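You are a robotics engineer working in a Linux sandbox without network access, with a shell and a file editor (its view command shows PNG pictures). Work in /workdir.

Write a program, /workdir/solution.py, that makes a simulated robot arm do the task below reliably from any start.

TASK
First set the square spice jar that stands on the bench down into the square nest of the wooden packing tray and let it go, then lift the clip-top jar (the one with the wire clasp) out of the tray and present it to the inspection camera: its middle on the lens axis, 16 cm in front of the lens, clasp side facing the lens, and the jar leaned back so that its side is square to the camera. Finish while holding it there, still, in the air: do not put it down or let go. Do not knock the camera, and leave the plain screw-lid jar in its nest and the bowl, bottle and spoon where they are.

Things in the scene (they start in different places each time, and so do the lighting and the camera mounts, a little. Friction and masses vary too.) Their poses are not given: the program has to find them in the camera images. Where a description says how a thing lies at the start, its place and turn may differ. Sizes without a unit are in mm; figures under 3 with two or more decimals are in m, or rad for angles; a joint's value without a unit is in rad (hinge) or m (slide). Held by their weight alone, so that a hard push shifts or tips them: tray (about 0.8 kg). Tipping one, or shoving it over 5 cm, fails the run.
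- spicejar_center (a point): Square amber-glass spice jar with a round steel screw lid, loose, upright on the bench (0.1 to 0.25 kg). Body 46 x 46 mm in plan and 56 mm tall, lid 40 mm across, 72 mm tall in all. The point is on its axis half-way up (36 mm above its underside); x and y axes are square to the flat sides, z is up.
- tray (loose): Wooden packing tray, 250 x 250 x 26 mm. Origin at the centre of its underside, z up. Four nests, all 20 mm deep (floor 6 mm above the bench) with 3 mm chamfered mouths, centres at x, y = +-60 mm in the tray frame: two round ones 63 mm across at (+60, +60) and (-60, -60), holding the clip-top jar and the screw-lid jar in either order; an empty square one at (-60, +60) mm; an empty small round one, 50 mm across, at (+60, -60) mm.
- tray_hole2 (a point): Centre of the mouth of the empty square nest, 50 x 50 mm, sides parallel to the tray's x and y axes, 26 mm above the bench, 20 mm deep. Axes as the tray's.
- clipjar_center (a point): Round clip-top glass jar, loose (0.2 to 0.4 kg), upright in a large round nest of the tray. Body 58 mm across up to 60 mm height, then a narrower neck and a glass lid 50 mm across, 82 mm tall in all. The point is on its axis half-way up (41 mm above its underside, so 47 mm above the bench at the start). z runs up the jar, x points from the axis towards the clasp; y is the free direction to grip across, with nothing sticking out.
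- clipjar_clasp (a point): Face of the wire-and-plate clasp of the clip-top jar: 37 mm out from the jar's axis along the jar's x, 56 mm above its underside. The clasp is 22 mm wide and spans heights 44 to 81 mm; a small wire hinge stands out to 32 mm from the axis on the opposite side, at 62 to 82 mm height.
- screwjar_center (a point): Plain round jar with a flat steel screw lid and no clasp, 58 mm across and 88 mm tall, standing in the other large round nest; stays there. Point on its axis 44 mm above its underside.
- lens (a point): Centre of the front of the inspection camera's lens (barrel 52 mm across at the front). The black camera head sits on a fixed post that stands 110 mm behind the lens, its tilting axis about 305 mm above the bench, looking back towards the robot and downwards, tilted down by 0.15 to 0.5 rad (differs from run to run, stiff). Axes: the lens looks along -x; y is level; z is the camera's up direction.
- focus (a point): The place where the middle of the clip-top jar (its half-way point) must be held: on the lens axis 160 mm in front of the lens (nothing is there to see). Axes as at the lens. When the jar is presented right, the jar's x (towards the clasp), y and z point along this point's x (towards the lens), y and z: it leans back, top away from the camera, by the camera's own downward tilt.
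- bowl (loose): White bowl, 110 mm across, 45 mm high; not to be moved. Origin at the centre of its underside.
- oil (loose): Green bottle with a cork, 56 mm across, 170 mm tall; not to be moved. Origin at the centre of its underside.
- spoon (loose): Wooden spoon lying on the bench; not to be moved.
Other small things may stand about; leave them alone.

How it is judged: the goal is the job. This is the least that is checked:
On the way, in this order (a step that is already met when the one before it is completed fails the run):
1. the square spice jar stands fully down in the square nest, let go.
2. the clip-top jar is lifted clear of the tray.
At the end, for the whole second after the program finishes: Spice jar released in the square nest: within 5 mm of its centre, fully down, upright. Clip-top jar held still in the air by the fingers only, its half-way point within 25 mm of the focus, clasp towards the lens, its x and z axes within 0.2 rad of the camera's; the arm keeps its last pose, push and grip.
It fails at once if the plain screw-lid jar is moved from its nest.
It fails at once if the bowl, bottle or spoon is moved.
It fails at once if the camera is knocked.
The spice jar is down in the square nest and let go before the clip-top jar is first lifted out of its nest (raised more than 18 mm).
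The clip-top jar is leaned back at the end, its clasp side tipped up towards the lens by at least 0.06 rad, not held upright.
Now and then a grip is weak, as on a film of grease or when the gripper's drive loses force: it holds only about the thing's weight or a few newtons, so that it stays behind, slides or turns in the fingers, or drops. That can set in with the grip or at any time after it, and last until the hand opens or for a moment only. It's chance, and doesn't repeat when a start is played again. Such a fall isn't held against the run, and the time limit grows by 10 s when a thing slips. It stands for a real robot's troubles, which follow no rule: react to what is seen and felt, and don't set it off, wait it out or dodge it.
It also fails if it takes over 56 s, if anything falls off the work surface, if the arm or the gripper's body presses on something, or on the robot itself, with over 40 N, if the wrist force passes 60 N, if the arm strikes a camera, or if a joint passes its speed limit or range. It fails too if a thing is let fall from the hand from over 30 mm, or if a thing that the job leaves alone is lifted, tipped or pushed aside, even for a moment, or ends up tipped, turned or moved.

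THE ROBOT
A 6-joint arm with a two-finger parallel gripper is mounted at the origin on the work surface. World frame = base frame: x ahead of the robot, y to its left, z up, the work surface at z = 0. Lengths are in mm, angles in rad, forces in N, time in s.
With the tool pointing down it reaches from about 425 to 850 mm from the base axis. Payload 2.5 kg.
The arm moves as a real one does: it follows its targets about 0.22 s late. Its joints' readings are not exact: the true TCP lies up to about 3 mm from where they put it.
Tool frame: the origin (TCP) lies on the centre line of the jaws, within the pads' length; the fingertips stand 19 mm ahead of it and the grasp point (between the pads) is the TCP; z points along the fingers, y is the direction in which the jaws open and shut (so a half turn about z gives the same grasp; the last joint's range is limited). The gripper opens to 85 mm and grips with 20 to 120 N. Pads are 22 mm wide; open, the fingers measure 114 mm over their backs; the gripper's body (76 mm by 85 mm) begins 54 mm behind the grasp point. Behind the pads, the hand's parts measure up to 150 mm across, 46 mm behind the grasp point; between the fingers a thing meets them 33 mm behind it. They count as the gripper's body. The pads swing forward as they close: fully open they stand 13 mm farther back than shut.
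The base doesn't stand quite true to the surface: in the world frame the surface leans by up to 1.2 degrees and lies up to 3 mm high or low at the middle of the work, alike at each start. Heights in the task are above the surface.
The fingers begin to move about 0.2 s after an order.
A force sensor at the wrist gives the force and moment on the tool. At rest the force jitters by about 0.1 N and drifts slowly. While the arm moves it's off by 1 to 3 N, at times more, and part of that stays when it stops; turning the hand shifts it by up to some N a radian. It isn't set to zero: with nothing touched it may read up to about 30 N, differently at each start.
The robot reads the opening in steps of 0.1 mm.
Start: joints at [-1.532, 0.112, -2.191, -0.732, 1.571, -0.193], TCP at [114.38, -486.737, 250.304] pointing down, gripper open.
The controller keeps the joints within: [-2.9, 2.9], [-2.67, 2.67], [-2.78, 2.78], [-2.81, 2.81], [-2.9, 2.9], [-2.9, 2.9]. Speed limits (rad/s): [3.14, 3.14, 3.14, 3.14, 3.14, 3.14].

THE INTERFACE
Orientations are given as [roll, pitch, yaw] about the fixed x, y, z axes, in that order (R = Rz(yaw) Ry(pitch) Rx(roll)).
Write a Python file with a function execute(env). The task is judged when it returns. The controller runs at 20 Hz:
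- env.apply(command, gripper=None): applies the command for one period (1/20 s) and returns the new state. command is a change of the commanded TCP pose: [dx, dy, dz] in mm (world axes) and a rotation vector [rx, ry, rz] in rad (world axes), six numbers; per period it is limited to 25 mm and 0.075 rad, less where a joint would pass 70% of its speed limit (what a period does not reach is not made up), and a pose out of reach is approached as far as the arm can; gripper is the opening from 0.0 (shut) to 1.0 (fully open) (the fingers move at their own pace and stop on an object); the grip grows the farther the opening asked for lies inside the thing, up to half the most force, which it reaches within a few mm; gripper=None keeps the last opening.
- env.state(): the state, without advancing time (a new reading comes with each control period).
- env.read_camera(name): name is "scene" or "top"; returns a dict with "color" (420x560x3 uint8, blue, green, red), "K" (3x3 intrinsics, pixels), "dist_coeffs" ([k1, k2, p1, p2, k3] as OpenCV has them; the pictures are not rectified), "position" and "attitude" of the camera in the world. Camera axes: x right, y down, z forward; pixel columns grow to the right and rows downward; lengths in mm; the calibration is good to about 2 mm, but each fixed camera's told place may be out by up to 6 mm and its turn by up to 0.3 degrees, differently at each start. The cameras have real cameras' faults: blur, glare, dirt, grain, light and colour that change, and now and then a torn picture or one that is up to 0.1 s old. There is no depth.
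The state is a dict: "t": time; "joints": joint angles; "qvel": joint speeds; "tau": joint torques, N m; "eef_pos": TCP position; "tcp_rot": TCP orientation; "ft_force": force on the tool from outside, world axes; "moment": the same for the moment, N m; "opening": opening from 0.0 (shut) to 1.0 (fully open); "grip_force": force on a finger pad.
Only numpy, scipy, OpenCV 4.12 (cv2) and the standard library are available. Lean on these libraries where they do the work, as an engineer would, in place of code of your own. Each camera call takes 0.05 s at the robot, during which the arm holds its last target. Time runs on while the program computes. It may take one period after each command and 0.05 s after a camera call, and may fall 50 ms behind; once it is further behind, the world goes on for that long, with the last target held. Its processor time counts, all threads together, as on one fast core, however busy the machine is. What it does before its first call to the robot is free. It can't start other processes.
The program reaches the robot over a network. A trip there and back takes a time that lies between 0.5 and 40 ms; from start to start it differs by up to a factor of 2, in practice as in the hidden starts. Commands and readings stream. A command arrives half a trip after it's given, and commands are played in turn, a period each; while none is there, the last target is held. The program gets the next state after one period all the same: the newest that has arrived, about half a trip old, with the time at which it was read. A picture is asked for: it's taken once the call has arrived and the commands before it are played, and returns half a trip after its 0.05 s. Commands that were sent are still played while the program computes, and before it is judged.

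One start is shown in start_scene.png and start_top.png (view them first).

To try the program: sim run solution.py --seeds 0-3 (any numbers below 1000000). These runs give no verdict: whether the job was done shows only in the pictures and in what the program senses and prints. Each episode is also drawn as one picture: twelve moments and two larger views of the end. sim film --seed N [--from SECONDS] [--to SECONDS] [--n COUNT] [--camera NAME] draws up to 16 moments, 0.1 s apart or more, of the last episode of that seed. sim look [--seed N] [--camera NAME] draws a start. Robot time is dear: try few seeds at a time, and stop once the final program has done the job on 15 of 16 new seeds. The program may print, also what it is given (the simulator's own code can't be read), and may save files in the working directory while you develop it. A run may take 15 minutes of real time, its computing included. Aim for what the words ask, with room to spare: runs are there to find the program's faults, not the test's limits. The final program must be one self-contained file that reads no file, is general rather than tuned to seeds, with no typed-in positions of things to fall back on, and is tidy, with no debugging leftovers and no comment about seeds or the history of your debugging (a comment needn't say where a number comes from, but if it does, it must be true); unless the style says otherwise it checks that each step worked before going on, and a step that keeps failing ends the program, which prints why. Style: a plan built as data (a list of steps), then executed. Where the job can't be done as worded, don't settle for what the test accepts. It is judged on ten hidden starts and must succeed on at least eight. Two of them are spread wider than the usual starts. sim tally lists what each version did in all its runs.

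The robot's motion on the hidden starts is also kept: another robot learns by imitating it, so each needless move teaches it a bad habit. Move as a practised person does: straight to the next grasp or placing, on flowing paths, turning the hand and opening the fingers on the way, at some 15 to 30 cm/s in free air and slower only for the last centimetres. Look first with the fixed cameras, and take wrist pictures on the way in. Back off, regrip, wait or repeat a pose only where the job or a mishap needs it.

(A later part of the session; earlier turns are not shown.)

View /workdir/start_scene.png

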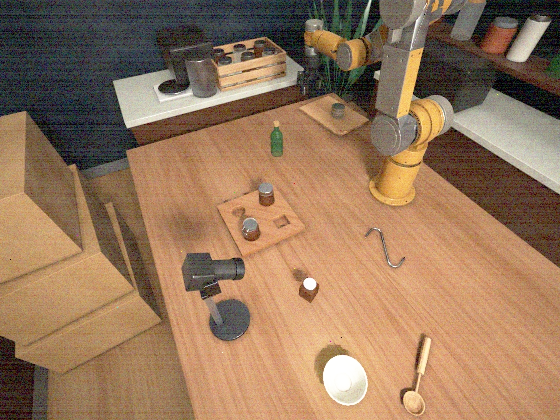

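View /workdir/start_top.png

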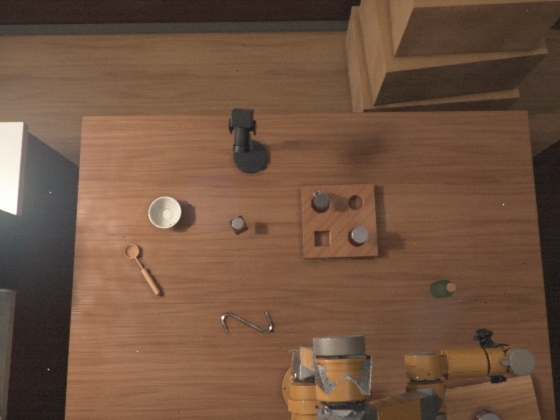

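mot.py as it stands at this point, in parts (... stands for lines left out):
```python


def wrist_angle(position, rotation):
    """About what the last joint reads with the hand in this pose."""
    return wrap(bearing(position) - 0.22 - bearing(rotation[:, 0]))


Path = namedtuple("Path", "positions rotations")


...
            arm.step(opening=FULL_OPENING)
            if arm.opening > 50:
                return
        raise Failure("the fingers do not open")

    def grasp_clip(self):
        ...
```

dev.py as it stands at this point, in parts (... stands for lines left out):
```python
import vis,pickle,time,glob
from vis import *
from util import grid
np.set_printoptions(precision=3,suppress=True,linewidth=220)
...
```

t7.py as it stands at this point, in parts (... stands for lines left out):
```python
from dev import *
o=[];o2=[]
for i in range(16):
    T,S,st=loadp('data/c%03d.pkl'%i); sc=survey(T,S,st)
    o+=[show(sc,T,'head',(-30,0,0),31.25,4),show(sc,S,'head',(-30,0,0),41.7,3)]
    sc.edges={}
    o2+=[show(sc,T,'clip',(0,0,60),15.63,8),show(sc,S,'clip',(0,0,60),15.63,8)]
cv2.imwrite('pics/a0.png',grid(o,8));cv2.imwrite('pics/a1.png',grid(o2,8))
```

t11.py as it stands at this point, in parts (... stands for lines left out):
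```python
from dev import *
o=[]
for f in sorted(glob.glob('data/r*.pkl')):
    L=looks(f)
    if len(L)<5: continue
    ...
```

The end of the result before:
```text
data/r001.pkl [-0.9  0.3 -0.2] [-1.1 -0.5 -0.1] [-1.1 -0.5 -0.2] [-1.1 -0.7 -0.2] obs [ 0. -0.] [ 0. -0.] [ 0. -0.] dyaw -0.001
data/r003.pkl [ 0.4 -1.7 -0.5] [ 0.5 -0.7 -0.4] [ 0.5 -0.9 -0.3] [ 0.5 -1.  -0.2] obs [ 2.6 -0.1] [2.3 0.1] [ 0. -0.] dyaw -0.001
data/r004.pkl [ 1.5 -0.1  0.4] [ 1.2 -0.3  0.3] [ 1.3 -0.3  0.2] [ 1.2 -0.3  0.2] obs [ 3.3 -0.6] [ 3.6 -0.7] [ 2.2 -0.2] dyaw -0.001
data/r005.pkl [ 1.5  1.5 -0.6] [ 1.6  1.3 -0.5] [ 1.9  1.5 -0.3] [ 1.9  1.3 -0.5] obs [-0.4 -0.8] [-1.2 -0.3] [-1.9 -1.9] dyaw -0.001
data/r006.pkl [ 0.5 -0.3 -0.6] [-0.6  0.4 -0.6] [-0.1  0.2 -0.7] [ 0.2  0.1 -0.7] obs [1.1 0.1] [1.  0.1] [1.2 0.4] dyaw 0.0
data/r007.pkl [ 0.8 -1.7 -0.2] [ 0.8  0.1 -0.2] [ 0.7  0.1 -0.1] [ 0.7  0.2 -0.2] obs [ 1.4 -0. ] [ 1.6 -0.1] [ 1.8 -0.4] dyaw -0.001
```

```bash
cd /workdir; cat > solution.py <<'E'
"""Seat the spice jar in the tray's square nest, then present the clip-top jar to the inspection camera.

Models of the things are fitted to their outlines in both fixed cameras. The same fit corrects the
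cameras' poses, with the grey cap on the robot's wrist as the link to the arm. The job is the list
PLAN at the end of the file. Lengths are in mm, angles in rad, forces in N.
"""
import itertools
from collections import Counter, namedtuple

import cv2
import numpy as np
from scipy import ndimage
from scipy.interpolate import BSpline
from scipy.optimize import approx_fprime
from scipy.spatial.transform import Rotation, Slerp

cv2.setNumThreads(1)


class Failure(Exception):
    """A step did not work; the message says why."""


# ---------------------------------------------------------------- geometry

UP = np.array([0.0, 0.0, 1.0])


def turn(x=0.0, y=0.0, z=0.0):
    """The rotation matrix of a rotation vector."""
    return cv2.Rodrigues(np.array([x, y, z], float))[0]


def wrap(angle, period=2 * np.pi):
    return (angle + period / 2) % period - period / 2


def bearing(vector):
    return np.arctan2(vector[1], vector[0])


def box(xs, ys, zs):
    return np.array(list(itertools.product(xs, ys, zs)), float)


def drum(radius, ends, axis="z"):
    """The rim points of a cylinder about the z or the x axis."""
    a = np.linspace(0, 2 * np.pi, 32, endpoint=False)
    points = np.vstack([np.c_[radius * np.cos(a), radius * np.sin(a), np.full(32, end)] for end in ends])
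    return points if axis == "z" else points[:, [2, 0, 1]]


def wire(*corners):
    """Points about every 2 mm along a bent wire."""
    return np.vstack([np.linspace(a, b, int(np.linalg.norm(np.subtract(b, a)) / 2), endpoint=False)
                      for a, b in zip(corners, corners[1:])])


# ---------------------------------------------------------------- shapes

# A part is a convex solid fixed in a frame. Its channel is the picture channel in which it stands
# out; a part without one only hides others. Lists of parts run from near the cameras to far.
# Sizes are as the parts appear in their channels, which can be a little off their true ones.
Part = namedtuple("Part", "frame solid channel weight", defaults=(None, 1.0))

LENS_AXIS = np.array([0.0, 0.0, 3.5])       # in the frame of the camera's head, on its tilting axis
FOCUS = LENS_AXIS + (-90 - 160, 0, 0)
PIVOT_HEIGHT = 305.0
FOOT = np.array([-17.5, 0.0, 0.0])          # in the frame of the stand, below the tilting axis
SQUARE_NEST, SMALL_NEST = np.array([-60.0, 60.0, 0.0]), np.array([60.0, -60.0, 0.0])
NEST_FLOOR, NEST_DEPTH = 6.0, 20.0

SPICE_BODY = box((-22.3, 22.3), (-22.3, 22.3), (0, 56))
CLIP_LID = drum(23.9, (64.5, 81.7))
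CLASP = np.vstack([wire((24, -9, 80), (35, -9, 70), (35, -9, 46), (35, 9, 46), (35, 9, 70), (24, 9, 80)),
                   wire((36, -9, 60), (36, 9, 60)), wire((36, -9, 53), (36, 9, 53)),
                   wire((-24, 0, 81), (-31, 0, 76), (-31, 0, 63))])
CAMERA = [
    Part("stand", box((-24, 24), (-40, 40), (262, 308))),
    Part("head", box((-13, 33.3), (-29, 29), (-26, 24.7)) + LENS_AXIS, "black", 0.4),
    Part("head", drum(21.6, (-78, -13), "x") + LENS_AXIS, "black", 0.4),
    Part("head", drum(26, (-87.5, -78), "x") + LENS_AXIS, "black", 0.4),
    Part("stand", drum(12, (8, 260)) + (18, 0, 0)),
    Part("stand", drum(57.3, (0, 11)) + FOOT, "neutral", 0.4),
]
JAR_PARTS = {
    "spice": [Part("spice", drum(19.1, (69.2, 71.6)), "grey"), Part("spice", SPICE_BODY, "dark")],
    "screw": [Part("screw", drum(27.2, (86.1, 87.9)), "grey"), Part("screw", drum(31.4, (17, 58)), "dark")],
    "clip": [Part("clip", box((26, 37), (-11, 11), (44, 81))), Part("clip", CLIP_LID, "grey"),
             Part("clip", drum(31.4, (17, 50)), "dark")],
}
TRAY = [Part("tray", box((-125, 125), (-125, 125), (0, 26)), "color", 0.4)]
THINGS = CAMERA + JAR_PARTS["spice"] + JAR_PARTS["screw"] + JAR_PARTS["clip"] + TRAY
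WRIST_CAP = drum(30.9, (-261.1, -239.1))
HELD_CLIP = [Part("held", box((26, 38), (-12, 12), (43, 81))), Part("held", CLIP_LID, "grey", 0.5),
             Part("held", drum(28.5, (0, 58)), "dark")]


def gripper_parts(frame, opening):
    half = opening / 2
    solids = [drum(44, (-200, -52))]
    for side in (-1, 1):
        solids += [box((-12, 12), (side * half, side * (half + 14)), (-22, 18)),
                   box((-19, 19), (side * (half - 6), side * (half + 38)), (-60, -20))]
    return [Part(frame, solid) for solid in solids]


def hiding(parts):
    return [part._replace(channel=None) for part in parts]


# ---------------------------------------------------------------- pictures

class Picture:
    """Several frames of one camera merged into one, and the channels derived from it."""

    def __init__(self, name, frames):
        self.name = name
        self.K, self.dist = np.asarray(frames[0]["K"]), frames[0]["dist_coeffs"]
        self.position = np.asarray(frames[0]["position"], float)
        self.attitude = Rotation.from_euler("xyz", frames[0]["attitude"]).as_matrix()
        self.color = np.mean([frame["color"] for frame in frames], axis=0, dtype=np.float32)
        blue, _, red = cv2.split(self.color)
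        wood = np.median(red[::4, ::4] / (blue[::4, ::4] + 1))
        soft = np.log(cv2.GaussianBlur(self.color, (0, 0), 0.7) + 8)
        self.greyness, self.darkness = soft[..., 0] - soft[..., 2], -soft[..., 2]
        self.greenness = soft[..., 1] - (soft[..., 0] + soft[..., 2]) / 2
        self.channel = {"color": self.color, "grey": wood * blue - red, "dark": -red,
                        "neutral": 100 * self.greyness, "black": 50 * (self.greyness + self.darkness)}

    def project(self, points, error):
        """Pixels of world points; error is the camera's shift and turn from its told pose."""
        q = (points - self.position - error[:3]) @ (turn(*error[3:]) @ self.attitude)
        xy = q[..., :2] / q[..., 2:]
        r2 = (xy * xy).sum(-1, keepdims=True)
        return xy * (1 + r2 * (self.dist[0] + r2 * self.dist[1])) * np.diag(self.K)[:2] + self.K[:2, 2]


def sample(image, pixels):
    """The image's values at an array of pixel positions."""
    flat = pixels.astype(np.float32).reshape(len(pixels), -1, 2)
    values = cv2.remap(image, flat, None, cv2.INTER_LINEAR, borderMode=cv2.BORDER_REPLICATE)
    return values.reshape(pixels.shape[:-1] + image.shape[2:])


def outline(pixels, spacing=2.0):
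    """Points along the convex hull of pixels, each as a blend of the pixels, and their outward normals."""
    hull = cv2.convexHull(pixels.astype(np.float32), returnPoints=False)[:, 0]
    after = np.roll(hull, -1)
    sides = pixels[after] - pixels[hull]
    lengths = np.linalg.norm(sides, axis=1) + 1e-9
    ends = np.cumsum(lengths)
    along = np.arange(spacing / 2, ends[-1], spacing)
    side = np.searchsorted(ends, along)
    rest = (ends[side] - along) / lengths[side]
    blend = np.zeros((len(along), len(pixels)))
    blend[np.arange(len(along)), hull[side]] = rest
    blend[np.arange(len(along)), after[side]] = 1 - rest
    return blend, np.c_[sides[side, 1], -sides[side, 0]] / lengths[side, None]


def outside(points, pixels):
    """About how far points lie outside the convex hull of pixels (negative inside)."""
    hull = cv2.convexHull(pixels.astype(np.float32))[:, 0]
    sides = np.roll(hull, -1, 0) - hull
    normals = np.c_[sides[:, 1], -sides[:, 0]] / (np.linalg.norm(sides, axis=1, keepdims=True) + 1e-9)
    return (points @ normals.T - (hull * normals).sum(1)).max(-1)


def find_edges(image, pixels, normals, reach):
    """For each pixel, how far along its normal the image steps down most, and by how much."""
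    offsets = np.arange(-reach - 1, reach + 1.01, 0.5)
    tangents = normals[:, ::-1] * (1, -1)
    grid = (pixels[:, None, None] + offsets[:, None, None] * normals[:, None, None]
            + np.array([-1.0, 0.0, 1.0])[:, None] * tangents[:, None, None])
    profile = sample(image, grid).mean(2)
    drop = profile[:, :-2] - profile[:, 2:]
    if drop.ndim == 3:
        drop = np.linalg.norm(drop, axis=2)
    offsets = offsets[1:-1]
    best = 1 + np.argmax((drop * np.exp(-0.5 * (offsets / reach) ** 2))[:, 1:-1], axis=1)
    a, b, c = (drop[np.arange(len(drop)), best + k] for k in (-1, 0, 1))
    shift = np.clip(0.5 * (c - a) / np.maximum(2 * b - a - c, 1e-6), -1, 1)
    return offsets[best] + 0.5 * shift, np.maximum(b, 0)


# ---------------------------------------------------------------- the scene model

Edges = namedtuple("Edges", "picture frame points normals targets weights")

CELL = 4.0
GRID = np.dstack(np.meshgrid(np.arange(150, 980, CELL), np.arange(-640, 660, CELL), indexing="ij"))


class Scene:
    """Poses of the things and errors of the cameras, fitted together to edges in the pictures.

    values holds, by name:
      top, scene                the camera's shift and turn from its told pose
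      bench                     its height 500 mm ahead of the base, and its slopes along x and y
      arm                       the true TCP less the one read
      tray, spice, clip, screw  x, y, yaw and the height of the underside above the bench
      stand                     x, y, yaw and the downward tilt of the head
      held                      the jar in the hand: its shift along the tool's x, the depth of its
                                underside beyond the TCP, and its pitch about the jaws' axis
    """

    PRIORS = {  # mean and spread
        "top": (np.zeros(6), [3.0] * 3 + [0.0025] * 3),
        "scene": (np.zeros(6), [3.0] * 3 + [0.0025] * 3),
        "bench": (np.array([2.0, 0.0064, -0.0143]), [1.5, 0.002, 0.002]),
        "arm": (np.zeros(3), [1.2] * 3),
    }
    # Which entries of the values a fit of the whole scene moves.
    UNKNOWNS = {"top": range(6), "scene": range(6), "bench": range(3), "arm": range(3), "stand": range(4),
                "tray": range(3), "spice": range(3), "clip": range(2), "screw": range(2)}

    def __init__(self):
        self.values = {name: mean.copy() for name, (mean, _) in self.PRIORS.items()}
        self.edges = {}
        self.hands = {}     # frame: the hand's pose as read when a picture was taken
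        self.nests = {}     # jar: the centre of the nest it stands in, in the tray's frame

    def height(self, xy, values=None):
        bench = (values or self.values)["bench"]
        return bench[0] + (np.asarray(xy) - (500, 0)) @ bench[1:]

    def level(self, yaw, values=None):
        """The attitude of a thing that stands on the bench."""
        bench = (values or self.values)["bench"]
        return turn(bench[2], -bench[1]) @ turn(z=yaw)

    def pose(self, frame, values=None):
        """Rotation and origin of a frame in the world."""
        values = values or self.values
        if frame in self.hands:
            rotation, origin = self.hands[frame]
            return rotation, origin + values["arm"]
        if frame == "held":
            rotation, origin = self.pose("holding", values)
            attitude, offset = in_hand(values["held"])
            return rotation @ attitude, origin + rotation @ offset
        x, y, yaw, last = values["stand" if frame == "head" else frame]
        rotation, origin = self.level(yaw, values), np.array([x, y, self.height((x, y), values)])
        if frame == "head":
            return rotation @ turn(y=-last), origin + PIVOT_HEIGHT * rotation[:, 2]
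        return rotation, origin + (frame != "stand") * last * rotation[:, 2]

    def in_tray(self, point):
        """A world point in the tray's frame."""
        rotation, origin = self.pose("tray")
        return (point - origin) @ rotation

    def pixels(self, picture, frame, points, values=None):
        values = values or self.values
        rotation, origin = self.pose(frame, values)
        return picture.project(points @ rotation.T + origin, values[picture.name])

    def plan_view(self, picture, image, height):
        """The image as it lies on a level above the bench, on the cells of GRID."""
        points = np.dstack([GRID, self.height(GRID) + height])
        return sample(image, picture.project(points, self.values[picture.name]))

    def visible_outlines(self, picture, parts, values=None):
        """For each part with a channel: its index, and its unhidden outline's points, pixels and normals."""
        drawn = [self.pixels(picture, part.frame, part.solid, values) for part in parts]
        for i, part in enumerate(parts):
            if part.channel:
                blend, normals = outline(drawn[i])
                pixels = blend @ drawn[i]
                seen = ((pixels > 3) & (pixels < np.array(picture.color.shape[1::-1]) - 4)).all(1)
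                for j, other in enumerate(parts):
                    if j < i or (j > i and (other.frame, other.channel) == (part.frame, part.channel)):
                        seen &= outside(pixels, drawn[j]) > 1.0
                yield i, blend[seen] @ part.solid, pixels[seen], normals[seen]

    def contrast(self, pictures, parts, values=None):
        """How well the pictures show edges along the parts' outlines."""
        return sum(np.sqrt(find_edges(picture.channel[parts[i].channel], pixels, normals, 1.0)[1]).mean()
                   for picture in pictures for i, _, pixels, normals in self.visible_outlines(picture, parts, values)
                   if len(pixels) > 3)

    def choose(self, name, candidates, score):
        self.values[name] = max(candidates, key=lambda candidate: score({**self.values, name: candidate}))

    def trace(self, picture, parts, reach):
        """Find the edges within reach pixels of the parts' outlines."""
        for i, points, pixels, normals in self.visible_outlines(picture, parts):
            part = parts[i]
            self.edges.pop((picture, part.frame, i), None)
            if len(points) > 3:
                offset, step = find_edges(picture.channel[part.channel], pixels, normals, reach)
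                weights = part.weight * np.minimum(step / (np.percentile(step, 60) + 1), 1) / np.hypot(1, 3 * offset / reach)
                self.edges[picture, part.frame, i] = Edges(picture, part.frame, points, normals,
                                                           (pixels * normals).sum(1) + offset, weights)

    def solve(self, unknowns):
        """One Gauss-Newton step of the unknowns towards the edges found."""
        slots = [(name, i) for name, entries in unknowns.items() for i in entries]
        frames = {edges.frame for edges in self.edges.values()}
        groups = [[edges for edges in self.edges.values() if edges.picture.name == name] for name in ("top", "scene")]
        groups = [(group, np.vstack([e.normals for e in group]), np.hstack([e.targets for e in group]),
                   np.hstack([e.weights for e in group])) for group in groups if group]

        def moved(step):
            values = {name: value.copy() for name, value in self.values.items()}
            for (name, i), change in zip(slots, step):
                values[name][i] += change
            return values

        def residuals(step):
            values = moved(step)
            poses = {frame: self.pose(frame, values) for frame in frames | {"tray", *self.nests}}
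            rows = [0.1 * step] + [(values[name] - mean) / spread for name, (mean, spread) in self.PRIORS.items()]
            rows += [2 * (poses[jar][1] - poses["tray"][0] @ nest - poses["tray"][1])[:2] for jar, nest in self.nests.items()]
            for group, normals, targets, weights in groups:
                picture = group[0].picture
                points = np.vstack([e.points @ poses[e.frame][0].T + poses[e.frame][1] for e in group])
                rows.append(2 * weights * ((picture.project(points, values[picture.name]) * normals).sum(1) - targets))
            return np.concatenate(rows)

        zero = np.zeros(len(slots))
        self.values = moved(np.linalg.lstsq(approx_fprime(zero, residuals, 1e-6), -residuals(zero), rcond=None)[0])

    def fit(self, pictures, parts, unknowns, reaches):
        for reach in reaches:
            for picture in pictures:
                self.trace(picture, parts, reach)
            self.solve(unknowns)

    def forget(self):
        """Drop the edges and ties gathered so far; the values stay."""
        self.edges, self.nests = {}, {}


def in_hand(held):
    """Attitude and origin of a held jar in the tool's frame."""
    shift, depth, pitch = held
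    return turn(y=pitch) @ turn(x=np.pi), turn(y=pitch) @ (shift, 0, depth)


# ---------------------------------------------------------------- finding things

def disc_response(plan, radius):
    """How much brighter a disc is than most of the ring round it."""
    size = int(1.4 * radius / CELL) | 1
    angles = np.linspace(0, 2 * np.pi, 8, endpoint=False)
    shifts = np.round((radius + 14) / CELL * np.c_[np.cos(angles), np.sin(angles)]).astype(int)
    soft = cv2.blur(plan, (3, 3))
    return cv2.blur(plan, (size, size)) - np.sort([np.roll(soft, shift, (0, 1)) for shift in shifts], axis=0)[-3]


def peaks(response, count):
    """Places and heights of the highest peaks of a response on GRID."""
    response = cv2.GaussianBlur(response, (0, 0), 1.0)
    cells = np.argwhere(response == ndimage.maximum_filter(response, 11))
    cells = cells[np.argsort(-response[tuple(cells.T)])[:count]]
    return [(GRID[tuple(cell)], response[tuple(cell)]) for cell in cells]


def find_lids(scene, pictures, height):
    """Small grey discs at about this height: seen from the top, and borne out from the side."""
    top, side = (disc_response(scene.plan_view(p, p.greyness, height), radius) for p, radius in zip(pictures, (24, 28)))
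    return [lid for lid in peaks(top + 0.7 * np.minimum(ndimage.maximum_filter(side, 9), top + 0.1), 7) if lid[1] > 0.15]


def guess_tray(scene, pictures):
    """Place the tray and its two jars, from the pair of lids that stand a nest diagonal apart."""
    top = pictures[0]
    marks = [box((-26, 26), (-26, 26), (24,)) + SQUARE_NEST, drum(26, (24,)) + SMALL_NEST, box((-125, 125), (-125, 125), (26,))]
    options = []
    for (a, score_a), (b, score_b) in itertools.permutations(find_lids(scene, pictures, 88), 2):
        if abs(np.linalg.norm(a - b) - 170) < 14:
            tray = np.r_[(a + b) / 2, wrap(bearing(a - b) - np.pi / 4), 0]
            fit = sum(scene.contrast([top], [Part("tray", mark, "color")], {**scene.values, "tray": tray}) for mark in marks)
            options.append((fit * min(score_a, score_b), tray, (a, b)))
    if not options:
        raise Failure("no two lids stand as they would in the tray")
    _, scene.values["tray"], places = max(options, key=lambda option: option[0])
    nests = [np.array([side, side, NEST_FLOOR]) for side in (60.0, -60.0)]
    # The glass lid is darker than the steel one.
    glass = int(np.argmax([sample(top.darkness, scene.pixels(top, "tray", drum(10, (82,)) + nest)).mean() for nest in nests]))
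    for jar, i in (("clip", glass), ("screw", 1 - glass)):
        scene.values[jar], scene.nests[jar] = np.r_[places[i], 0, NEST_FLOOR], nests[i]


def turn_spice(scene, pictures):
    """Turn the spice jar's square body to where it fits best; returns how well it fits."""
    x, y, _, rise = scene.values["spice"]
    body = [Part("spice", SPICE_BODY, "dark")]
    scene.choose("spice", [np.array([x, y, yaw, rise]) for yaw in np.arange(0, np.pi / 2, np.pi / 24)],
                 lambda values: scene.contrast(pictures, body, values))
    return scene.contrast(pictures, body)


def guess_spice(scene, pictures):
    """Place the spice jar at the lid off the tray that has a dark square body under it."""
    options = []
    for place, score in find_lids(scene, pictures, 70):
        if np.abs(scene.in_tray(np.r_[place, 0])[:2]).max() > 135:
            scene.values["spice"] = np.r_[place, 0, 0]
            options.append((score * turn_spice(scene, pictures[:1]), scene.values["spice"]))
    if not options:
        raise Failure("the spice jar is not to be seen")
    scene.values["spice"] = max(options, key=lambda option: option[0])[1]


def turn_head(scene, pictures, foot):
    """Turn and tilt the camera's head on its foot to where it covers most black."""
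    core = np.vstack([box((-10, 10, 30), (-26, 26), (-22, 22)), drum(20, (-85, -70, -55, -40), "x")[::4]]) + LENS_AXIS
    poses = [np.r_[foot - (turn(z=yaw) @ FOOT)[:2], yaw, tilt]
             for yaw in np.arange(-1.2, 1.21, 0.08) for tilt in (0.15, 0.25, 0.35, 0.45, 0.55)]
    scene.choose("stand", poses, lambda values: sum(
        sample(p.channel["black"], scene.pixels(p, "head", core, values)).mean() for p in pictures))


def guess_camera(scene, pictures):
    top, side = (disc_response(scene.plan_view(p, p.channel["black"], 5), 60) for p in pictures)
    turn_head(scene, pictures, peaks(np.minimum(top, ndimage.maximum_filter(side, 5)), 1)[0][0])


def clasp_scores(scene, picture, angles):
    """For each turn of the clasp, how much it explains that a plain jar would not show."""
    lid, body = (scene.pixels(picture, "clip", solid) for solid in (CLIP_LID, drum(30, (18, 60))))
    corner = np.round(scene.pixels(picture, "clip", 62 * UP)) - 16
    patch = np.dstack(np.meshgrid(np.arange(33), np.arange(33))) + corner
    pixels = patch.reshape(-1, 2)
    gaps = [outside(pixels, hull) for hull in (lid, body)]
    masks = [1 / (1 + np.exp(gap / blur)) for gap in gaps for blur in (0.4, 0.9)]
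    plain = np.c_[np.ones(len(pixels)), pixels - corner, np.transpose(masks), masks[0] * masks[2]]
    others = CAMERA[:4] + JAR_PARTS["screw"] + JAR_PARTS["spice"]
    free = np.min([outside(pixels, scene.pixels(picture, part.frame, part.solid)) for part in others], axis=0) > 1.5
    if free.sum() < 100:
        return np.zeros(len(angles))
    grey = sample(picture.greyness, patch).ravel()
    seen = np.c_[np.maximum(grey, np.median(grey) - 0.03), sample(picture.darkness, patch).ravel()]
    odd = seen - plain @ np.linalg.lstsq(plain[free], seen[free], rcond=None)[0]
    extra = free * (1 - masks[0]) * (odd[:, 0] + 0.25 * np.abs(odd[:, 1]) * (gaps[1] > 1))
    points = np.stack([CLASP @ turn(z=angle - scene.values["clip"][2]).T for angle in angles])
    spots = scene.pixels(picture, "clip", points)
    rotation, origin = scene.pose("clip")
    shown = (points[..., :2] @ ((picture.position - origin) @ rotation)[:2] > 0) | (outside(spots, body) > 0)
    return (sample(extra.reshape(33, 33).astype(np.float32), spots - corner) * shown).mean(1)


def turn_clasp(scene, pictures):
    """Find the clasp. In doubt, take the side away from the robot, from which the jar can be presented."""
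    angles = np.arange(-np.pi, np.pi, 0.025)
    scores = sum(clasp_scores(scene, picture, angles) for picture in pictures)
    scene.values["clip"][2] = angles[np.argmax(scores * (1 + 0.3 * np.cos(angles)))]


def survey(pictures):
    """The whole scene, from a picture of each camera."""
    scene = Scene()
    guess_tray(scene, pictures)
    guess_spice(scene, pictures)
    guess_camera(scene, pictures)
    discs = [part if part.channel in ("grey", "neutral") else part._replace(channel=None) for part in THINGS]
    scene.fit(pictures, discs, {**Scene.UNKNOWNS, "spice": range(2), "stand": range(2)}, (7, 4, 3))
    turn_spice(scene, pictures)
    rotation, origin = scene.pose("stand")
    turn_head(scene, pictures, (origin + rotation @ FOOT)[:2])
    scene.fit(pictures, THINGS, Scene.UNKNOWNS, (3, 2.5, 2))
    turn_clasp(scene, pictures)
    scene.fit(pictures, THINGS, Scene.UNKNOWNS, (2, 1.5))
    turn_clasp(scene, pictures)
    if not 0.05 < scene.values["stand"][3] < 0.65:
        raise Failure("the inspection camera is not seen clearly")
    return scene


def see_wrist(scene, pictures, hand):
    """Correct the cameras, and with them all things, against the arm."""
    frame = ("hand", len(scene.hands))
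    scene.hands[frame] = hand
    scene.fit(pictures, hiding(CAMERA[:4]) + [Part(frame, WRIST_CAP, "grey")], Scene.UNKNOWNS, (4, 2.5, 1.5))


def find_bystanders(scene, top):
    """Upright cylinders (x, y, radius, bottom, top) round the bottle and the bowl."""
    bottle = peaks(disc_response(scene.plan_view(top, top.greenness, 60), 28), 1)[0][0]
    bowl = peaks(disc_response(scene.plan_view(top, top.greyness - top.darkness, 40), 55), 1)[0][0]
    return [(*bottle, 36, 0, scene.height(bottle) + 170), (*bowl, 62, 0, scene.height(bowl) + 45)]


def find_again(scene, pictures, jar):
    """Find a jar that has left the hand and stands on the bench, on the tray or in a nest."""
    other = "clip" if jar == "spice" else "spice"
    tall = JARS[jar].height
    parts = hiding(CAMERA + JAR_PARTS["screw"] + JAR_PARTS[other]) + JAR_PARTS[jar]
    options = []
    for rise in (0.0, NEST_FLOOR + NEST_DEPTH):
        for place, score in find_lids(scene, pictures, tall + rise):
            if score > 0.3 and min(np.linalg.norm(place - scene.values[name][:2]) for name in ("screw", other)) > 40:
                scene.forget()
                scene.values[jar] = np.r_[place, 0, rise]
                scene.fit(pictures, parts[:-1], {jar: (0, 1, 3)}, (5, 3, 2))
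                if -8 < scene.values[jar][3] < 36:
                    options.append((score * scene.contrast(pictures, parts[:-1]), scene.values[jar]))
    scene.forget()
    if not options or max(option[0] for option in options) < 3.5:
        raise Failure(f"the {JARS[jar].name} is not seen standing upright")
    scene.values[jar] = max(options, key=lambda option: option[0])[1]
    if np.abs(scene.in_tray(scene.pose(jar)[1])[:2]).max() > 140:
        scene.values[jar][3] = 0.0
        scene.fit(pictures, parts[:-1], {jar: (0, 1)}, (3, 2))
    (turn_spice if jar == "spice" else turn_clasp)(scene, pictures)


def see_held_jar(scene, side, hand, opening, expected):
    """How the clip-top jar sits in the hand, from the scene camera."""
    scene.forget()
    scene.hands["holding"] = hand
    parts = hiding(CAMERA[:4]) + gripper_parts("holding", opening) + HELD_CLIP
    poses = [expected + (0, slide, pitch) for slide in (0, 7, 14, 21) for pitch in np.arange(-0.5, 0.51, 0.1)]
    scene.choose("held", poses, lambda values: scene.contrast([side], parts, values)
                 * (1 - 0.3 * np.linalg.norm((values["held"] - expected) / (1, 80, 1.5))))
    scene.fit([side], parts, {"held": (1, 2)}, (2.5, 2, 1.5))
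    return scene.values["held"]


# ---------------------------------------------------------------- the arm

PERIOD = 0.05
FULL_OPENING = 85.0
DOWN = turn(x=np.pi)
START = turn(z=-1.339) @ DOWN, np.array([114.38, -486.737, 250.304])    # the controller's first target
CRUISE, CREEP, ACCELERATION, TURN_RATE = 270.0, 14.0, 600.0, 1.2
NEAREST = 440.0         # paths keep this far from the base axis, unless they start or end nearer
WRIST_LIMIT = 2.8
SENSOR_BEHIND = 183.0   # from the TCP to the point that the wrist's moments are about

Path = namedtuple("Path", "positions rotations")


def wrist_angle(rotation, position):
    """About what the last joint reads with the hand in this pose."""
    return wrap(bearing(position) - 0.22 - bearing(rotation[:, 0]))


def make_path(start, end, rise, drop, lift, inward):
    """A smooth path that leaves straight up by rise and arrives straight down by drop.

    In between it turns the hand and swings round the base, raised by lift and drawn in by inward.
    """
    (r0, p0), (r1, p1) = start, end
    z0, z1 = p0[2] + 1.5 * rise + 0.7 * lift, p1[2] + 1.3 * drop + 0.7 * lift
    corners = [p0] + ([p0 + 0.6 * rise * UP, np.r_[p0[:2], z0]] if rise else [])
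    for u in (0.25, 0.5, 0.75):
        point = (p0 + u * (p1 - p0))[:2]
        bulge = np.sqrt(np.sin(np.pi * u))
        radius = max(np.hypot(*point) - inward * bulge, min(NEAREST, np.hypot(*p0[:2]), np.hypot(*p1[:2])))
        corners.append(np.r_[radius * point / np.hypot(*point), z0 + u * (z1 - z0) + 0.3 * lift * bulge])
    corners += ([np.r_[p1[:2], z1], p1 + 0.7 * drop * UP] if drop else []) + [p1]
    knots = np.r_[0, 0, np.linspace(0, 1, len(corners) - 1), 1, 1]
    positions = BSpline(knots, np.array(corners), 2)(np.linspace(0, 1, 160))
    for _ in range(12):
        positions[1:-1] = (positions[:-2] + positions[1:-1] + positions[2:]) / 3
    along = np.r_[0, np.cumsum(np.linalg.norm(np.diff(positions, axis=0), axis=1))]
    u = np.clip((along - rise) / max(along[-1] - rise - drop, 1.0), 0, 1)[:, None]
    u = u * u * (3 - 2 * u)
    yaw = bearing(p1) - bearing(p0) - wrist_angle(*end) + wrist_angle(*start)
    lean = Rotation.from_matrix(turn(z=-yaw) @ r1 @ r0.T).as_rotvec()
    return Path(positions, Rotation.from_rotvec(u * yaw * UP) * Rotation.from_rotvec(u * lean) * Rotation.from_matrix(r0))


def path_times(path, end_speed):
    """When each point of a path is passed, within the limits of speed, acceleration and turning."""
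    lengths = np.linalg.norm(np.diff(path.positions, axis=0), axis=1) + 1e-6
    along = np.r_[0, np.cumsum(lengths)]
    headings = np.diff(path.positions, axis=0) / lengths[:, None]
    bend = np.r_[0, np.linalg.norm(np.diff(headings, axis=0), axis=1) / lengths[1:], 0] + 1e-9
    twist = np.r_[(path.rotations[1:] * path.rotations[:-1].inv()).magnitude() / lengths, 0] + 1e-9
    speed = np.min([np.sqrt(1.5 * ACCELERATION / bend), TURN_RATE / twist, 30 + 3.5 * (along[-1] - along)], axis=0)
    speed = np.r_[0, np.minimum(speed, CRUISE)[1:-1], end_speed]
    gain = 2 * ACCELERATION * along
    squared = np.minimum.accumulate(speed ** 2 - gain) + gain
    squared = np.minimum.accumulate((squared + gain)[::-1])[::-1] - gain
    speed = np.sqrt(np.maximum(squared, 0))
    return np.r_[0, np.cumsum(2 * lengths / (speed[1:] + speed[:-1] + 1e-6))]


class Arm:
    """Sends poses to the robot, keeps its readings and watches the grip."""

    def __init__(self, env):
        self.env = env
        self.state = env.state()
        self.rotation, self.position = START
        self.width = None       # the opening at which a held jar was gripped
        self.wrenches = [self.wrench]

    @property
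    def pose(self):
        return Rotation.from_euler("xyz", self.state["tcp_rot"]).as_matrix(), np.array(self.state["eef_pos"])

    @property
    def opening(self):
        return FULL_OPENING * self.state["opening"]

    @property
    def wrench(self):
        return np.r_[self.state["ft_force"], self.state["moment"]]

    @property
    def free_wrench(self):
        """What the wrist read a moment ago."""
        return np.median(self.wrenches[-10:-2] or self.wrenches, axis=0)

    def step(self, position=None, rotation=None, opening=None):
        position = self.position if position is None else position
        rotation = self.rotation if rotation is None else rotation
        command = np.r_[position - self.position, Rotation.from_matrix(rotation @ self.rotation.T).as_rotvec()]
        self.state = self.env.apply(command, None if opening is None else opening / FULL_OPENING)
        self.rotation, self.position = rotation, position
        self.wrenches.append(self.wrench)
        if self.width and self.opening < self.width - 3:
            self.width = None
            self.halt()
            raise Failure("the jar slipped in the fingers")

    def halt(self):
        """Draw the target back towards where the arm is, and let the arm come to rest."""
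        lag = self.pose[1] - self.position
        self.step(self.position + lag * min(1, 18 / (np.linalg.norm(lag) + 1e-9)))
        for _ in range(5):
            self.step()

    def follow(self, path, opening=None, end_speed=0.0):
        times = path_times(path, end_speed)
        ticks = np.linspace(0, times[-1], int(np.ceil(times[-1] / PERIOD)) + 1)[1:]
        positions = np.transpose([np.interp(ticks, times, axis) for axis in path.positions.T])
        for position, rotation in zip(positions, Slerp(times, path.rotations)(ticks).as_matrix()):
            self.step(position, rotation, opening)
            if np.linalg.norm((self.wrench - self.free_wrench)[:3]) > 14:
                self.halt()
                raise Failure("the hand met something on its way")

    def settle(self, within):
        for _ in range(20):
            if np.linalg.norm(self.pose[1] - self.position) < within:
                return
            self.step()
        self.rotation, self.position = self.pose
        raise Failure("the arm does not get to where it is sent")

    def lower(self, lowest):
        """Creep down until something is touched. Returns the height and the load there, or None at lowest."""
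        while self.position[2] > lowest:
            free = self.free_wrench
            self.step(self.position + CREEP * PERIOD * self.rotation[:, 2] * (0, 0, 1) + 0 * UP
                      if False else self.position - CREEP * PERIOD * UP)
            if (self.wrench - free)[2] > 3:
                height = self.pose[1][2]
                for _ in range(2):
                    self.step(np.r_[self.position[:2], height + 0.5])
                loads = np.array(self.wrenches[-3:]) - free
                self.wrenches = [free] * 10
                return height, np.average(loads, axis=0, weights=np.maximum(loads[:, 2], 0.1) ** 2)
        return None

    def open_to(self, opening, clear_of):
        """Open the fingers, and wait until they stand wider than clear_of."""
        self.width = None
        for _ in range(25):
            self.step(opening=opening)
            if self.opening > clear_of:
                return
        raise Failure("the fingers do not open")

    def look(self, count, names=("top", "scene")):
        frames = [[self.env.read_camera(name) for name in names] for _ in range(count)]
        self.state = self.env.state()
        return [Picture(name, series) for name, series in zip(names, zip(*frames))]


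# ---------------------------------------------------------------- the job

# grip: the TCP's height above the jar's underside; opening: the fingers' opening on the way in.
Jar = namedtuple("Jar", "name width radius height grip opening")
JARS = {"spice": Jar("spice jar", 46, 33, 72, 48, 72), "clip": Jar("clip-top jar", 58, 37, 82, 55, 85),
        "screw": Jar("screw-lid jar", 58, 30, 88, None, None)}
MARGIN = 18.0       # the clearance that paths seek
FIRM_GRIP = 20.0


class Job:
    """The steps of the plan. Each checks its own outcome and raises Failure if it did not work."""

    def __init__(self, env):
        self.arm = Arm(env)
        self.scene = self.bystanders = None
        self.free_spot = None   # where the spice jar first stood
        self.held = None        # how a jar sits in the hand, as in Scene; None with an empty hand
        self.quarter = 0        # by how many quarter turns the hand is turned from the tray when seating
        self.seated = False

    # ---- moving clear of things

    def obstacles(self, jar):
        """Upright cylinders (x, y, radius, bottom, top) round all things but this jar."""
        rows = list(self.bystanders)
        for name in JARS.keys() - {jar}:
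            x, y, z = self.scene.pose(name)[1]
            rows.append((x, y, JARS[name].radius, z, z + JARS[name].height))
        rotation, origin = self.scene.pose("head")
        rows.append((*origin[:2], 48, origin[2] - 50, origin[2] + 15))
        rows.append((*(origin + 18 * rotation[:, 0])[:2], 14, 0, origin[2]))
        for ahead, radius in ((-10, 42), (40, 28), (70, 30)):
            x, y, z = origin - ahead * rotation[:, 0]
            rows.append((x, y, radius, z - 32, z + 36))
        return np.array(rows)

    def crowding(self, positions, rotations, opening, jar):
        """For each pose, by how much the hand and what it holds come nearer than MARGIN to anything."""
        side = opening / 2 + 7
        # Upright cylinders: their centres in the tool's frame, their radii and their half heights.
        hand = [(0, 0, -85, 45, 31), (0, 0, -150, 42, 35), (0, 0, -225, 38, 40)]
        hand += [(0, sign * y, z, radius, half) for sign in (-1, 1)
                 for y, z, radius, half in ((side, 0, 12, 18), (side + 8, -40, 22, 20))]
        if self.held is not None:
            hand.append((0, 0, self.held[1] - 30, JARS[jar].radius, 30))
        hand, things = np.array(hand, float), self.obstacles(jar)
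        centres = (positions[:, None] + hand[:, :3] @ rotations.transpose(0, 2, 1))[:, :, None]
        across = np.linalg.norm(centres[..., :2] - things[:, :2], axis=-1) - things[:, 2] - hand[:, 3:4]
        above = np.maximum(centres[..., 2] - things[:, 4], things[:, 3] - centres[..., 2]) - hand[:, 4:5]
        gaps = np.hypot(np.maximum(across, 0), np.maximum(above, 0)) + np.minimum(np.maximum(across, above), 0)
        return np.maximum(MARGIN - gaps.min((1, 2)), 0)

    def travel(self, rotation, position, jar, rise=0.0, drop=0.0, opening=None, end_speed=0.0):
        """Move to a pose in the world, on the shortest of a few paths that keeps clear of things."""
        arm = self.arm
        start, end = (arm.rotation, arm.position), (rotation, position - self.scene.values["arm"])
        options = []
        for detour, lift, inward in sorted((lift + inward / 2, lift, inward)
                                           for lift in (0, 20, 45, 75, 120) for inward in (0, 50, 110, 190)):
            if options and min(option[0] for option in options) <= detour:
                break
            path = make_path(start, end, rise, drop, lift, inward)
            crowding = self.crowding(path.positions[::3], path.rotations[::3].as_matrix(), opening or arm.opening, jar)
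            options.append((detour + 15 * (crowding.max() + crowding.mean()), path))
        arm.follow(min(options, key=lambda option: option[0])[1], opening, end_speed)

    def hand_pose_for(self, attitude, origin):
        """The pose of the hand that gives the held jar this attitude and origin."""
        relative, offset = in_hand(self.held)
        rotation = attitude @ relative.T
        return rotation, origin - rotation @ offset

    def grasp_pose(self, jar, quarter=0):
        rotation, origin = self.scene.pose(jar)
        return rotation @ turn(z=quarter * np.pi / 2) @ DOWN, origin + JARS[jar].grip * rotation[:, 2]

    def grasp(self, jar, rotation, position):
        """Go down round a jar and close on it."""
        arm, size = self.arm, JARS[jar]
        among_things = arm.position[2] < 110
        self.travel(rotation, position, jar, rise=40 * among_things, drop=44, opening=size.opening)
        arm.settle(4.0)
        for _ in range(2):
            for _ in range(4):
                arm.step(opening=0.0)
            rotation, origin = arm.pose
            if self.scene.nests and jar == "spice":
                see_wrist(self.scene, arm.look(2), (rotation, origin))
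            for _ in range(14):
                before = arm.opening
                arm.step()
                if abs(arm.opening - before) < 0.3 and arm.opening < size.width + 4:
                    break
            if abs(arm.opening - size.width) > 5:
                break
            if arm.state["grip_force"] > FIRM_GRIP:
                shift, _, depth = (self.scene.pose(jar)[1] - origin - self.scene.values["arm"]) @ rotation
                self.held, arm.width = np.array([shift, depth, 0.0]), arm.opening
                return
            arm.open_to(size.opening, size.width + 8)
        raise Failure(f"the fingers closed to {arm.opening:.0f} mm with {arm.state['grip_force']:.0f} N")

    # ---- the steps

    def look_over_bench(self, _):
        pictures = self.arm.look(6)
        self.scene = survey(pictures)
        see_wrist(self.scene, pictures[:1], self.arm.pose)
        self.bystanders = find_bystanders(self.scene, pictures[0])
        self.free_spot = self.scene.pose("spice")[1]

    def grasp_spice(self, jar):
        """Of the four ways to grip the jar and to seat it, take those with least turning and most room."""
        tray, origin = self.scene.pose("tray")
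        options = []
        for pick, place in itertools.product(range(4), repeat=2):
            rotation, position = self.grasp_pose(jar, pick)
            poses = [(self.arm.rotation, self.arm.position), (rotation, position),
                     (tray @ turn(z=place * np.pi / 2), origin + tray @ SQUARE_NEST), self.grasp_pose("clip")]
            angles = np.array([wrist_angle(*pose) for pose in poses])
            column = position + np.arange(0, 80, 10)[:, None] * UP
            crowding = self.crowding(column, np.array([rotation] * len(column)), JARS[jar].opening, jar).max()
            if np.abs(angles[1:3]).max() < WRIST_LIMIT - 0.2:
                options.append((np.abs(np.diff(angles)) @ (0.3, 1.0, 0.8) + 0.15 * crowding, pick, place))
        _, pick, self.quarter = min(options)
        self.grasp(jar, *self.grasp_pose(jar, pick))

    def seat_spice(self, jar):
        """Carry the jar over and lower it into the nest; if it meets the rim, edge away from where it touches."""
        arm = self.arm
        tray, origin = self.scene.pose("tray")
        floor = origin + tray @ (SQUARE_NEST + NEST_FLOOR * UP)
        rotation, position = self.hand_pose_for(tray @ turn(z=self.quarter * np.pi / 2), floor)
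        self.travel(rotation, position + (NEST_DEPTH + 5) * UP, jar, rise=32, drop=16, end_speed=CREEP)
        bottom = position[2] - self.scene.values["arm"][2]
        rim = None
        for _ in range(7):
            touch = arm.lower(bottom - 7)
            if touch is None:
                return
            height, load = touch
            if height < bottom + NEST_DEPTH - 5 or (rim is not None and height < rim - NEST_DEPTH + 5):
                self.scene.values[jar] = np.r_[floor[:2], self.scene.values["tray"][2], NEST_FLOOR]
                self.seated = abs(height - bottom) < 4
                return
            rim = height if rim is None else rim
            reach = SENSOR_BEHIND + self.held[1]
            lever = np.array([-reach * load[0] - 1000 * load[4], -reach * load[1] + 1000 * load[3], 0])
            for _ in range(4):
                arm.step(arm.position - 0.5 * lever / np.linalg.norm(lever))
        raise Failure("the jar does not go into the nest")

    def let_go(self, jar):
        if self.held is not None:
            self.arm.open_to(FULL_OPENING, JARS[jar].width + 4)
            self.held = None
        if not self.seated:
            raise Failure("the jar was not felt to stand on the nest's floor")

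    def grasp_clip(self, jar):
        rotation, position = self.grasp_pose(jar)
        if abs(wrist_angle(rotation, position)) > WRIST_LIMIT:
            raise Failure("the clasp faces where the wrist cannot turn")
        self.grasp(jar, rotation, position)

    def present(self, jar):
        """Bring the jar to the focus and look at it there; make up once for a move in the fingers."""
        arm = self.arm
        head, pivot = self.scene.pose("head")
        underside = pivot + head @ (FOCUS - JARS[jar].height / 2 * UP)
        for rise in (45, 0):
            self.travel(*self.hand_pose_for(head, underside), jar, rise=rise)
            arm.settle(1.5)
            expected = self.held
            self.held = see_held_jar(self.scene, arm.look(3, ["scene"])[0], arm.pose, arm.opening, expected)
            arm.step()
            if arm.state["grip_force"] < FIRM_GRIP:
                raise Failure("the grip has gone weak")
            if abs(self.held[1] - expected[1]) < 8 and abs(self.held[2] - expected[2]) < 0.09:
                return
        raise Failure("the jar keeps moving in the fingers")

    # ---- after a mishap

    def set_down(self, jar):
        """If the jar is still in the fingers, stand it where it came from or on the free spot; then open."""
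        arm, size = self.arm, JARS[jar]
        if self.held is not None and arm.opening > size.width - 14:
            arm.width = arm.opening
            if arm.opening < size.width - 5:    # it hangs by its lid
                self.held[1] = size.grip + 30
            spot = self.scene.pose(jar)[1]
            try:
                if np.linalg.norm((arm.position - spot)[:2]) > 20:
                    spot = self.free_spot
                    yaw = bearing(arm.rotation[:, 0])
                    rotation, position = self.hand_pose_for(self.scene.level(yaw), spot)
                    self.travel(rotation, position + 22 * UP, jar, rise=40 * (arm.position[2] < 150), drop=30, end_speed=CREEP)
                arm.lower(spot[2] + size.grip - 5)
            except Failure as failure:
                print(f"while setting the {size.name} down: {failure}")
        self.held = None
        arm.open_to(size.opening, size.opening - 4)

    def look_again(self, jar):
        """Move the arm out of the cameras' way and find the jar."""
        arm, scene = self.arm, self.scene
        tray = scene.pose("tray")[1]
        near_tray = np.linalg.norm((arm.position - tray)[:2]) < 260
        aside = min(bearing(arm.position), bearing(tray) if near_tray else np.pi) - 0.55
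        position = np.array([480 * np.cos(aside), 480 * np.sin(aside), 230.0])
        yaw = aside - 0.22 - np.clip(wrist_angle(arm.rotation, arm.position), -2, 2)
        self.travel(scene.level(yaw) @ DOWN, position, jar, rise=50 * (arm.position[2] < 170))
        arm.settle(3.0)
        pictures = arm.look(5)
        if near_tray:
            nest = np.r_[60 * np.sign(scene.in_tray(scene.pose("screw")[1])[:2]), NEST_FLOOR]
            scene.forget()
            scene.nests["screw"] = nest
            scene.fit(pictures, hiding(CAMERA) + JAR_PARTS["screw"] + TRAY, {"tray": range(3), "screw": range(2)}, (4, 3, 2, 1.5))
            if jar == "spice":
                rotation, origin = scene.pose("tray")
                scene.values["clip"][:2] = (origin + rotation @ (nest * (-1, -1, 1)))[:2]
        find_again(scene, pictures, jar)
        if jar == "spice":
            x, y, z = scene.in_tray(scene.pose(jar)[1]) - SQUARE_NEST
            self.seated = np.hypot(x, y) < 7 and z < NEST_FLOOR + 6


# ---------------------------------------------------------------- the plan

# After a failed step, its remedy is carried out and the plan resumes at the step named by resume.
# A step whose skip holds is passed over.
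Step = namedtuple("Step", "name action jar remedy resume skip", defaults=(lambda job: False,))

START_OVER = (Job.set_down, Job.look_again)
PLAN = [
    Step("look over the bench", Job.look_over_bench, None, (), "look over the bench"),
    Step("grasp the spice jar", Job.grasp_spice, "spice", START_OVER, "grasp the spice jar", lambda job: job.seated),
    Step("seat it in the square nest", Job.seat_spice, "spice", START_OVER, "grasp the spice jar", lambda job: job.seated),
    Step("let it go", Job.let_go, "spice", START_OVER, "grasp the spice jar"),
    Step("grasp the clip-top jar", Job.grasp_clip, "clip", START_OVER, "grasp the clip-top jar"),
    Step("present it to the camera", Job.present, "clip", START_OVER, "grasp the clip-top jar"),
]
TRIES = 3


def execute(env):
    job = Job(env)
    failures = Counter()
    index = 0
    while index < len(PLAN):
        step = PLAN[index]
        try:
            if not step.skip(job):
                step.action(job, step.jar)
            index += 1
        except Failure as failure:
            print(f"could not {step.name}: {failure}")
            failures[step.name] += 1
            if failures[step.name] == TRIES:
                print(f"stopped: the step failed {TRIES} times")
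                return
            try:
                for action in step.remedy:
                    action(job, step.jar)
            except Failure as reason:
                print(f"stopped: {reason}")
                return
            index = [other.name for other in PLAN].index(step.resume)
    print("done")
E
python3 - <<'E'
s=open('solution.py').read()
s=s.replace('''self.step(self.position + CREEP * PERIOD * self.rotation[:, 2] * (0, 0, 1) + 0 * UP
                      if False else self.position - CREEP * PERIOD * UP)''','self.step(self.position - CREEP * PERIOD * UP)')
open('solution.py','w').write(s)
s=open('dev.py').read().replace('import vis,','import solution,').replace('from vis import','import os\nfrom solution import')
open('dev.py','w').write(s)
E
cat > t13.py <<'E'
from dev import *
for i in range(16):
    T,S,st=loadp('data/c%03d.pkl'%i);t0=time.process_time(); sc=survey([T,S]); v=sc.values
    print(i,v['tray'],v['spice'],v['stand'],v['clip'],np.array(find_bystanders(sc,T))[:,:2].ravel(),round(time.process_time()-t0,2))
o=[]
for f in sorted(glob.glob('data/r*.pkl')):
    L=looks(f); sc=survey(L[0][0]); see_wrist(sc,L[0][0][:1],L[0][1]); see_wrist(sc,L[1][0],L[1][1])
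    t0=time.process_time()
    print(f,see_held_jar(sc,L[-1][0][1],L[-1][1],55.8,np.array([-0.5,55.3,0])),time.process_time()-t0)
    o.append(show(sc,L[-1][0][1],'held',(0,0,40),25,8))
    R,p=L[-1][1]
    for sl,pt in ((12,0),(0,.25),(15,-.3)):
        # pretend the expected pose was different
        print('    ',see_held_jar(sc,L[-1][0][1],L[-1][1],55.8,np.array([-0.5,55.3-sl,pt])))
cv2.imwrite('pics/a0.png',grid(o,4))
E
OMP_NUM_THREADS=1 python3 t13.py
```

View /workdir/pics/a0.png

```text
0 [ 509.903 -277.803   -0.338    0.   ] [388.758 308.244   1.077   0.   ] [748.956 157.722  -0.323   0.235] [ 433.542 -314.327    0.083    6.   ] [ 334. -416.  554.  500.] 0.36
1 [ 628.367 -100.134    0.318    0.   ] [490.914 129.557   0.138   0.   ] [836.162  25.046   0.183   0.276] [ 590.131 -175.731    0.108    6.   ] [ 374. -448.  646.  572.] 0.35
2 [ 612.867 -161.74    -0.285    0.   ] [507.301 337.411   0.442   0.   ] [862.724  26.053  -0.148   0.306] [ 538.502 -202.12    -1.092    6.   ] [ 370. -404.  646.  464.] 0.35
3 [ 521.523 -220.063    0.061    0.   ] [531.264 225.428   0.011   0.   ] [837.501 189.131  -0.352   0.492] [ 465.052 -283.578   -0.617    6.   ] [ 346. -392.  578.  476.] 0.34
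4 [ 638.372 -241.51    -0.295    0.   ] [491.977 260.747   0.278   0.   ] [838.897  -6.596   0.088   0.442] [ 563.791 -281.247   -0.917    6.   ] [ 358. -392.  614.  492.] 0.33
5 [ 567.511 -202.19    -0.153    0.   ] [474.691 230.994   0.994   0.   ] [804.899 203.198   0.051   0.278] [ 636.001 -151.895   -1.042    6.   ] [ 394. -400.  622.  464.] 0.35
6 [ 591.522 -195.455   -0.087    0.   ] [613.387 271.433   1.169   0.   ] [768.395 219.058   0.096   0.215] [ 656.647 -140.631   -0.442    6.   ] [ 406. -488.  562.  520.] 0.35
7 [518.647 -12.506  -0.193   0.   ] [378.896 206.496   0.012   0.   ] [820.669  38.498  -0.204   0.213] [448.493 -59.742   0.408   6.   ] [ 334. -404.  610.  472.] 0.35
8 [ 587.568 -168.25     0.196    0.   ] [495.119 390.693   0.013   0.   ] [763.56   94.423   0.283   0.23 ] [634.717 -97.446  -0.067   6.   ] [ 310. -456.  578.  492.] 0.36
9 [ 466.121 -307.038    0.192    0.   ] [436.172 299.592   0.493   0.   ] [778.961 146.996  -0.179   0.415] [ 513.527 -236.706    1.033    6.   ] [ 270. -508.  562.  496.] 0.35
10 [ 559.692 -177.8     -0.245    0.   ] [530.403 390.268   1.251   0.   ] [822.126 -20.878  -0.237   0.415] [ 487.178 -221.188    0.383    6.   ] [ 362. -408.  582.  548.] 0.36
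11 [500.575 -75.253  -0.326   0.   ] [372.772 302.252   0.298   0.   ] [806.359  34.959   0.334   0.242] [576.74  -37.415  -1.067   6.   ] [ 330. -452.  610.  476.] 0.35
12 [ 477.716 -202.518   -0.222    0.   ] [358.    273.791   1.145   0.   ] [771.066 179.01    0.12    0.492] [ 405.925 -247.629   -0.992    6.   ] [ 406. -396.  554.  484.] 0.34
13 [ 512.246 -126.583   -0.17     0.   ] [361.178 415.61    1.305   0.   ] [732.83  168.984  -0.187   0.41 ] [ 442.947 -175.427   -1.067    6.   ] [ 386. -468.  626.  528.] 0.35
14 [ 606.93  -231.622    0.251    0.   ] [570.256 305.261   0.801   0.   ] [779.962  88.512  -0.067   0.43 ] [ 649.913 -158.557    0.583    6.   ] [ 318. -468.  618.  448.] 0.34
15 [ 544.693 -158.146   -0.321    0.   ] [438.748  81.937   0.232   0.   ] [728.909 140.328  -0.117   0.477] [ 620.594 -119.88    -0.617    6.   ] [ 354. -404.  570.  496.] 0.33
data/r001.pkl [-0.5   57.629 -0.03 ] 0.06462384899999929
     [-0.5   57.618 -0.03 ]
     [-0.5   68.297  0.734]
     [-0.5   55.873 -0.506]
data/r002.pkl [-0.5   53.994  0.009] 0.06665640100000036
     [-0.5   46.162  0.142]
     [-0.5   53.996  0.009]
     [-0.5   47.361 -0.553]
data/r003.pkl [-0.5   50.78   0.026] 0.06715281199999978
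     [-0.5   50.821  0.025]
     [-0.5   50.833  0.025]
     [-0.5   50.772  0.026]
data/r004.pkl [-0.5   62.3    0.473] 0.06079304699999888
     [-0.5   48.271 -0.47 ]
     [-0.5   74.685  0.634]
     [-0.5   44.002 -0.462]
data/r005.pkl [-0.5   55.748 -0.009] 0.06239612800000138
     [-0.5   55.724 -0.008]
     [-0.5   55.727 -0.008]
     [-0.5   55.75  -0.008]
data/r006.pkl [-0.5   53.384  0.019] 0.06493636999999985
     [-0.5   53.329  0.02 ]
     [-0.5   53.319  0.019]
     [-0.5   53.379  0.019]
data/r007.pkl [-0.5   55.509 -0.013] 0.0644307890000011
     [-0.5   55.45  -0.013]
     [-0.5   55.659 -0.015]
     [-0.5   54.767 -0.024]
```

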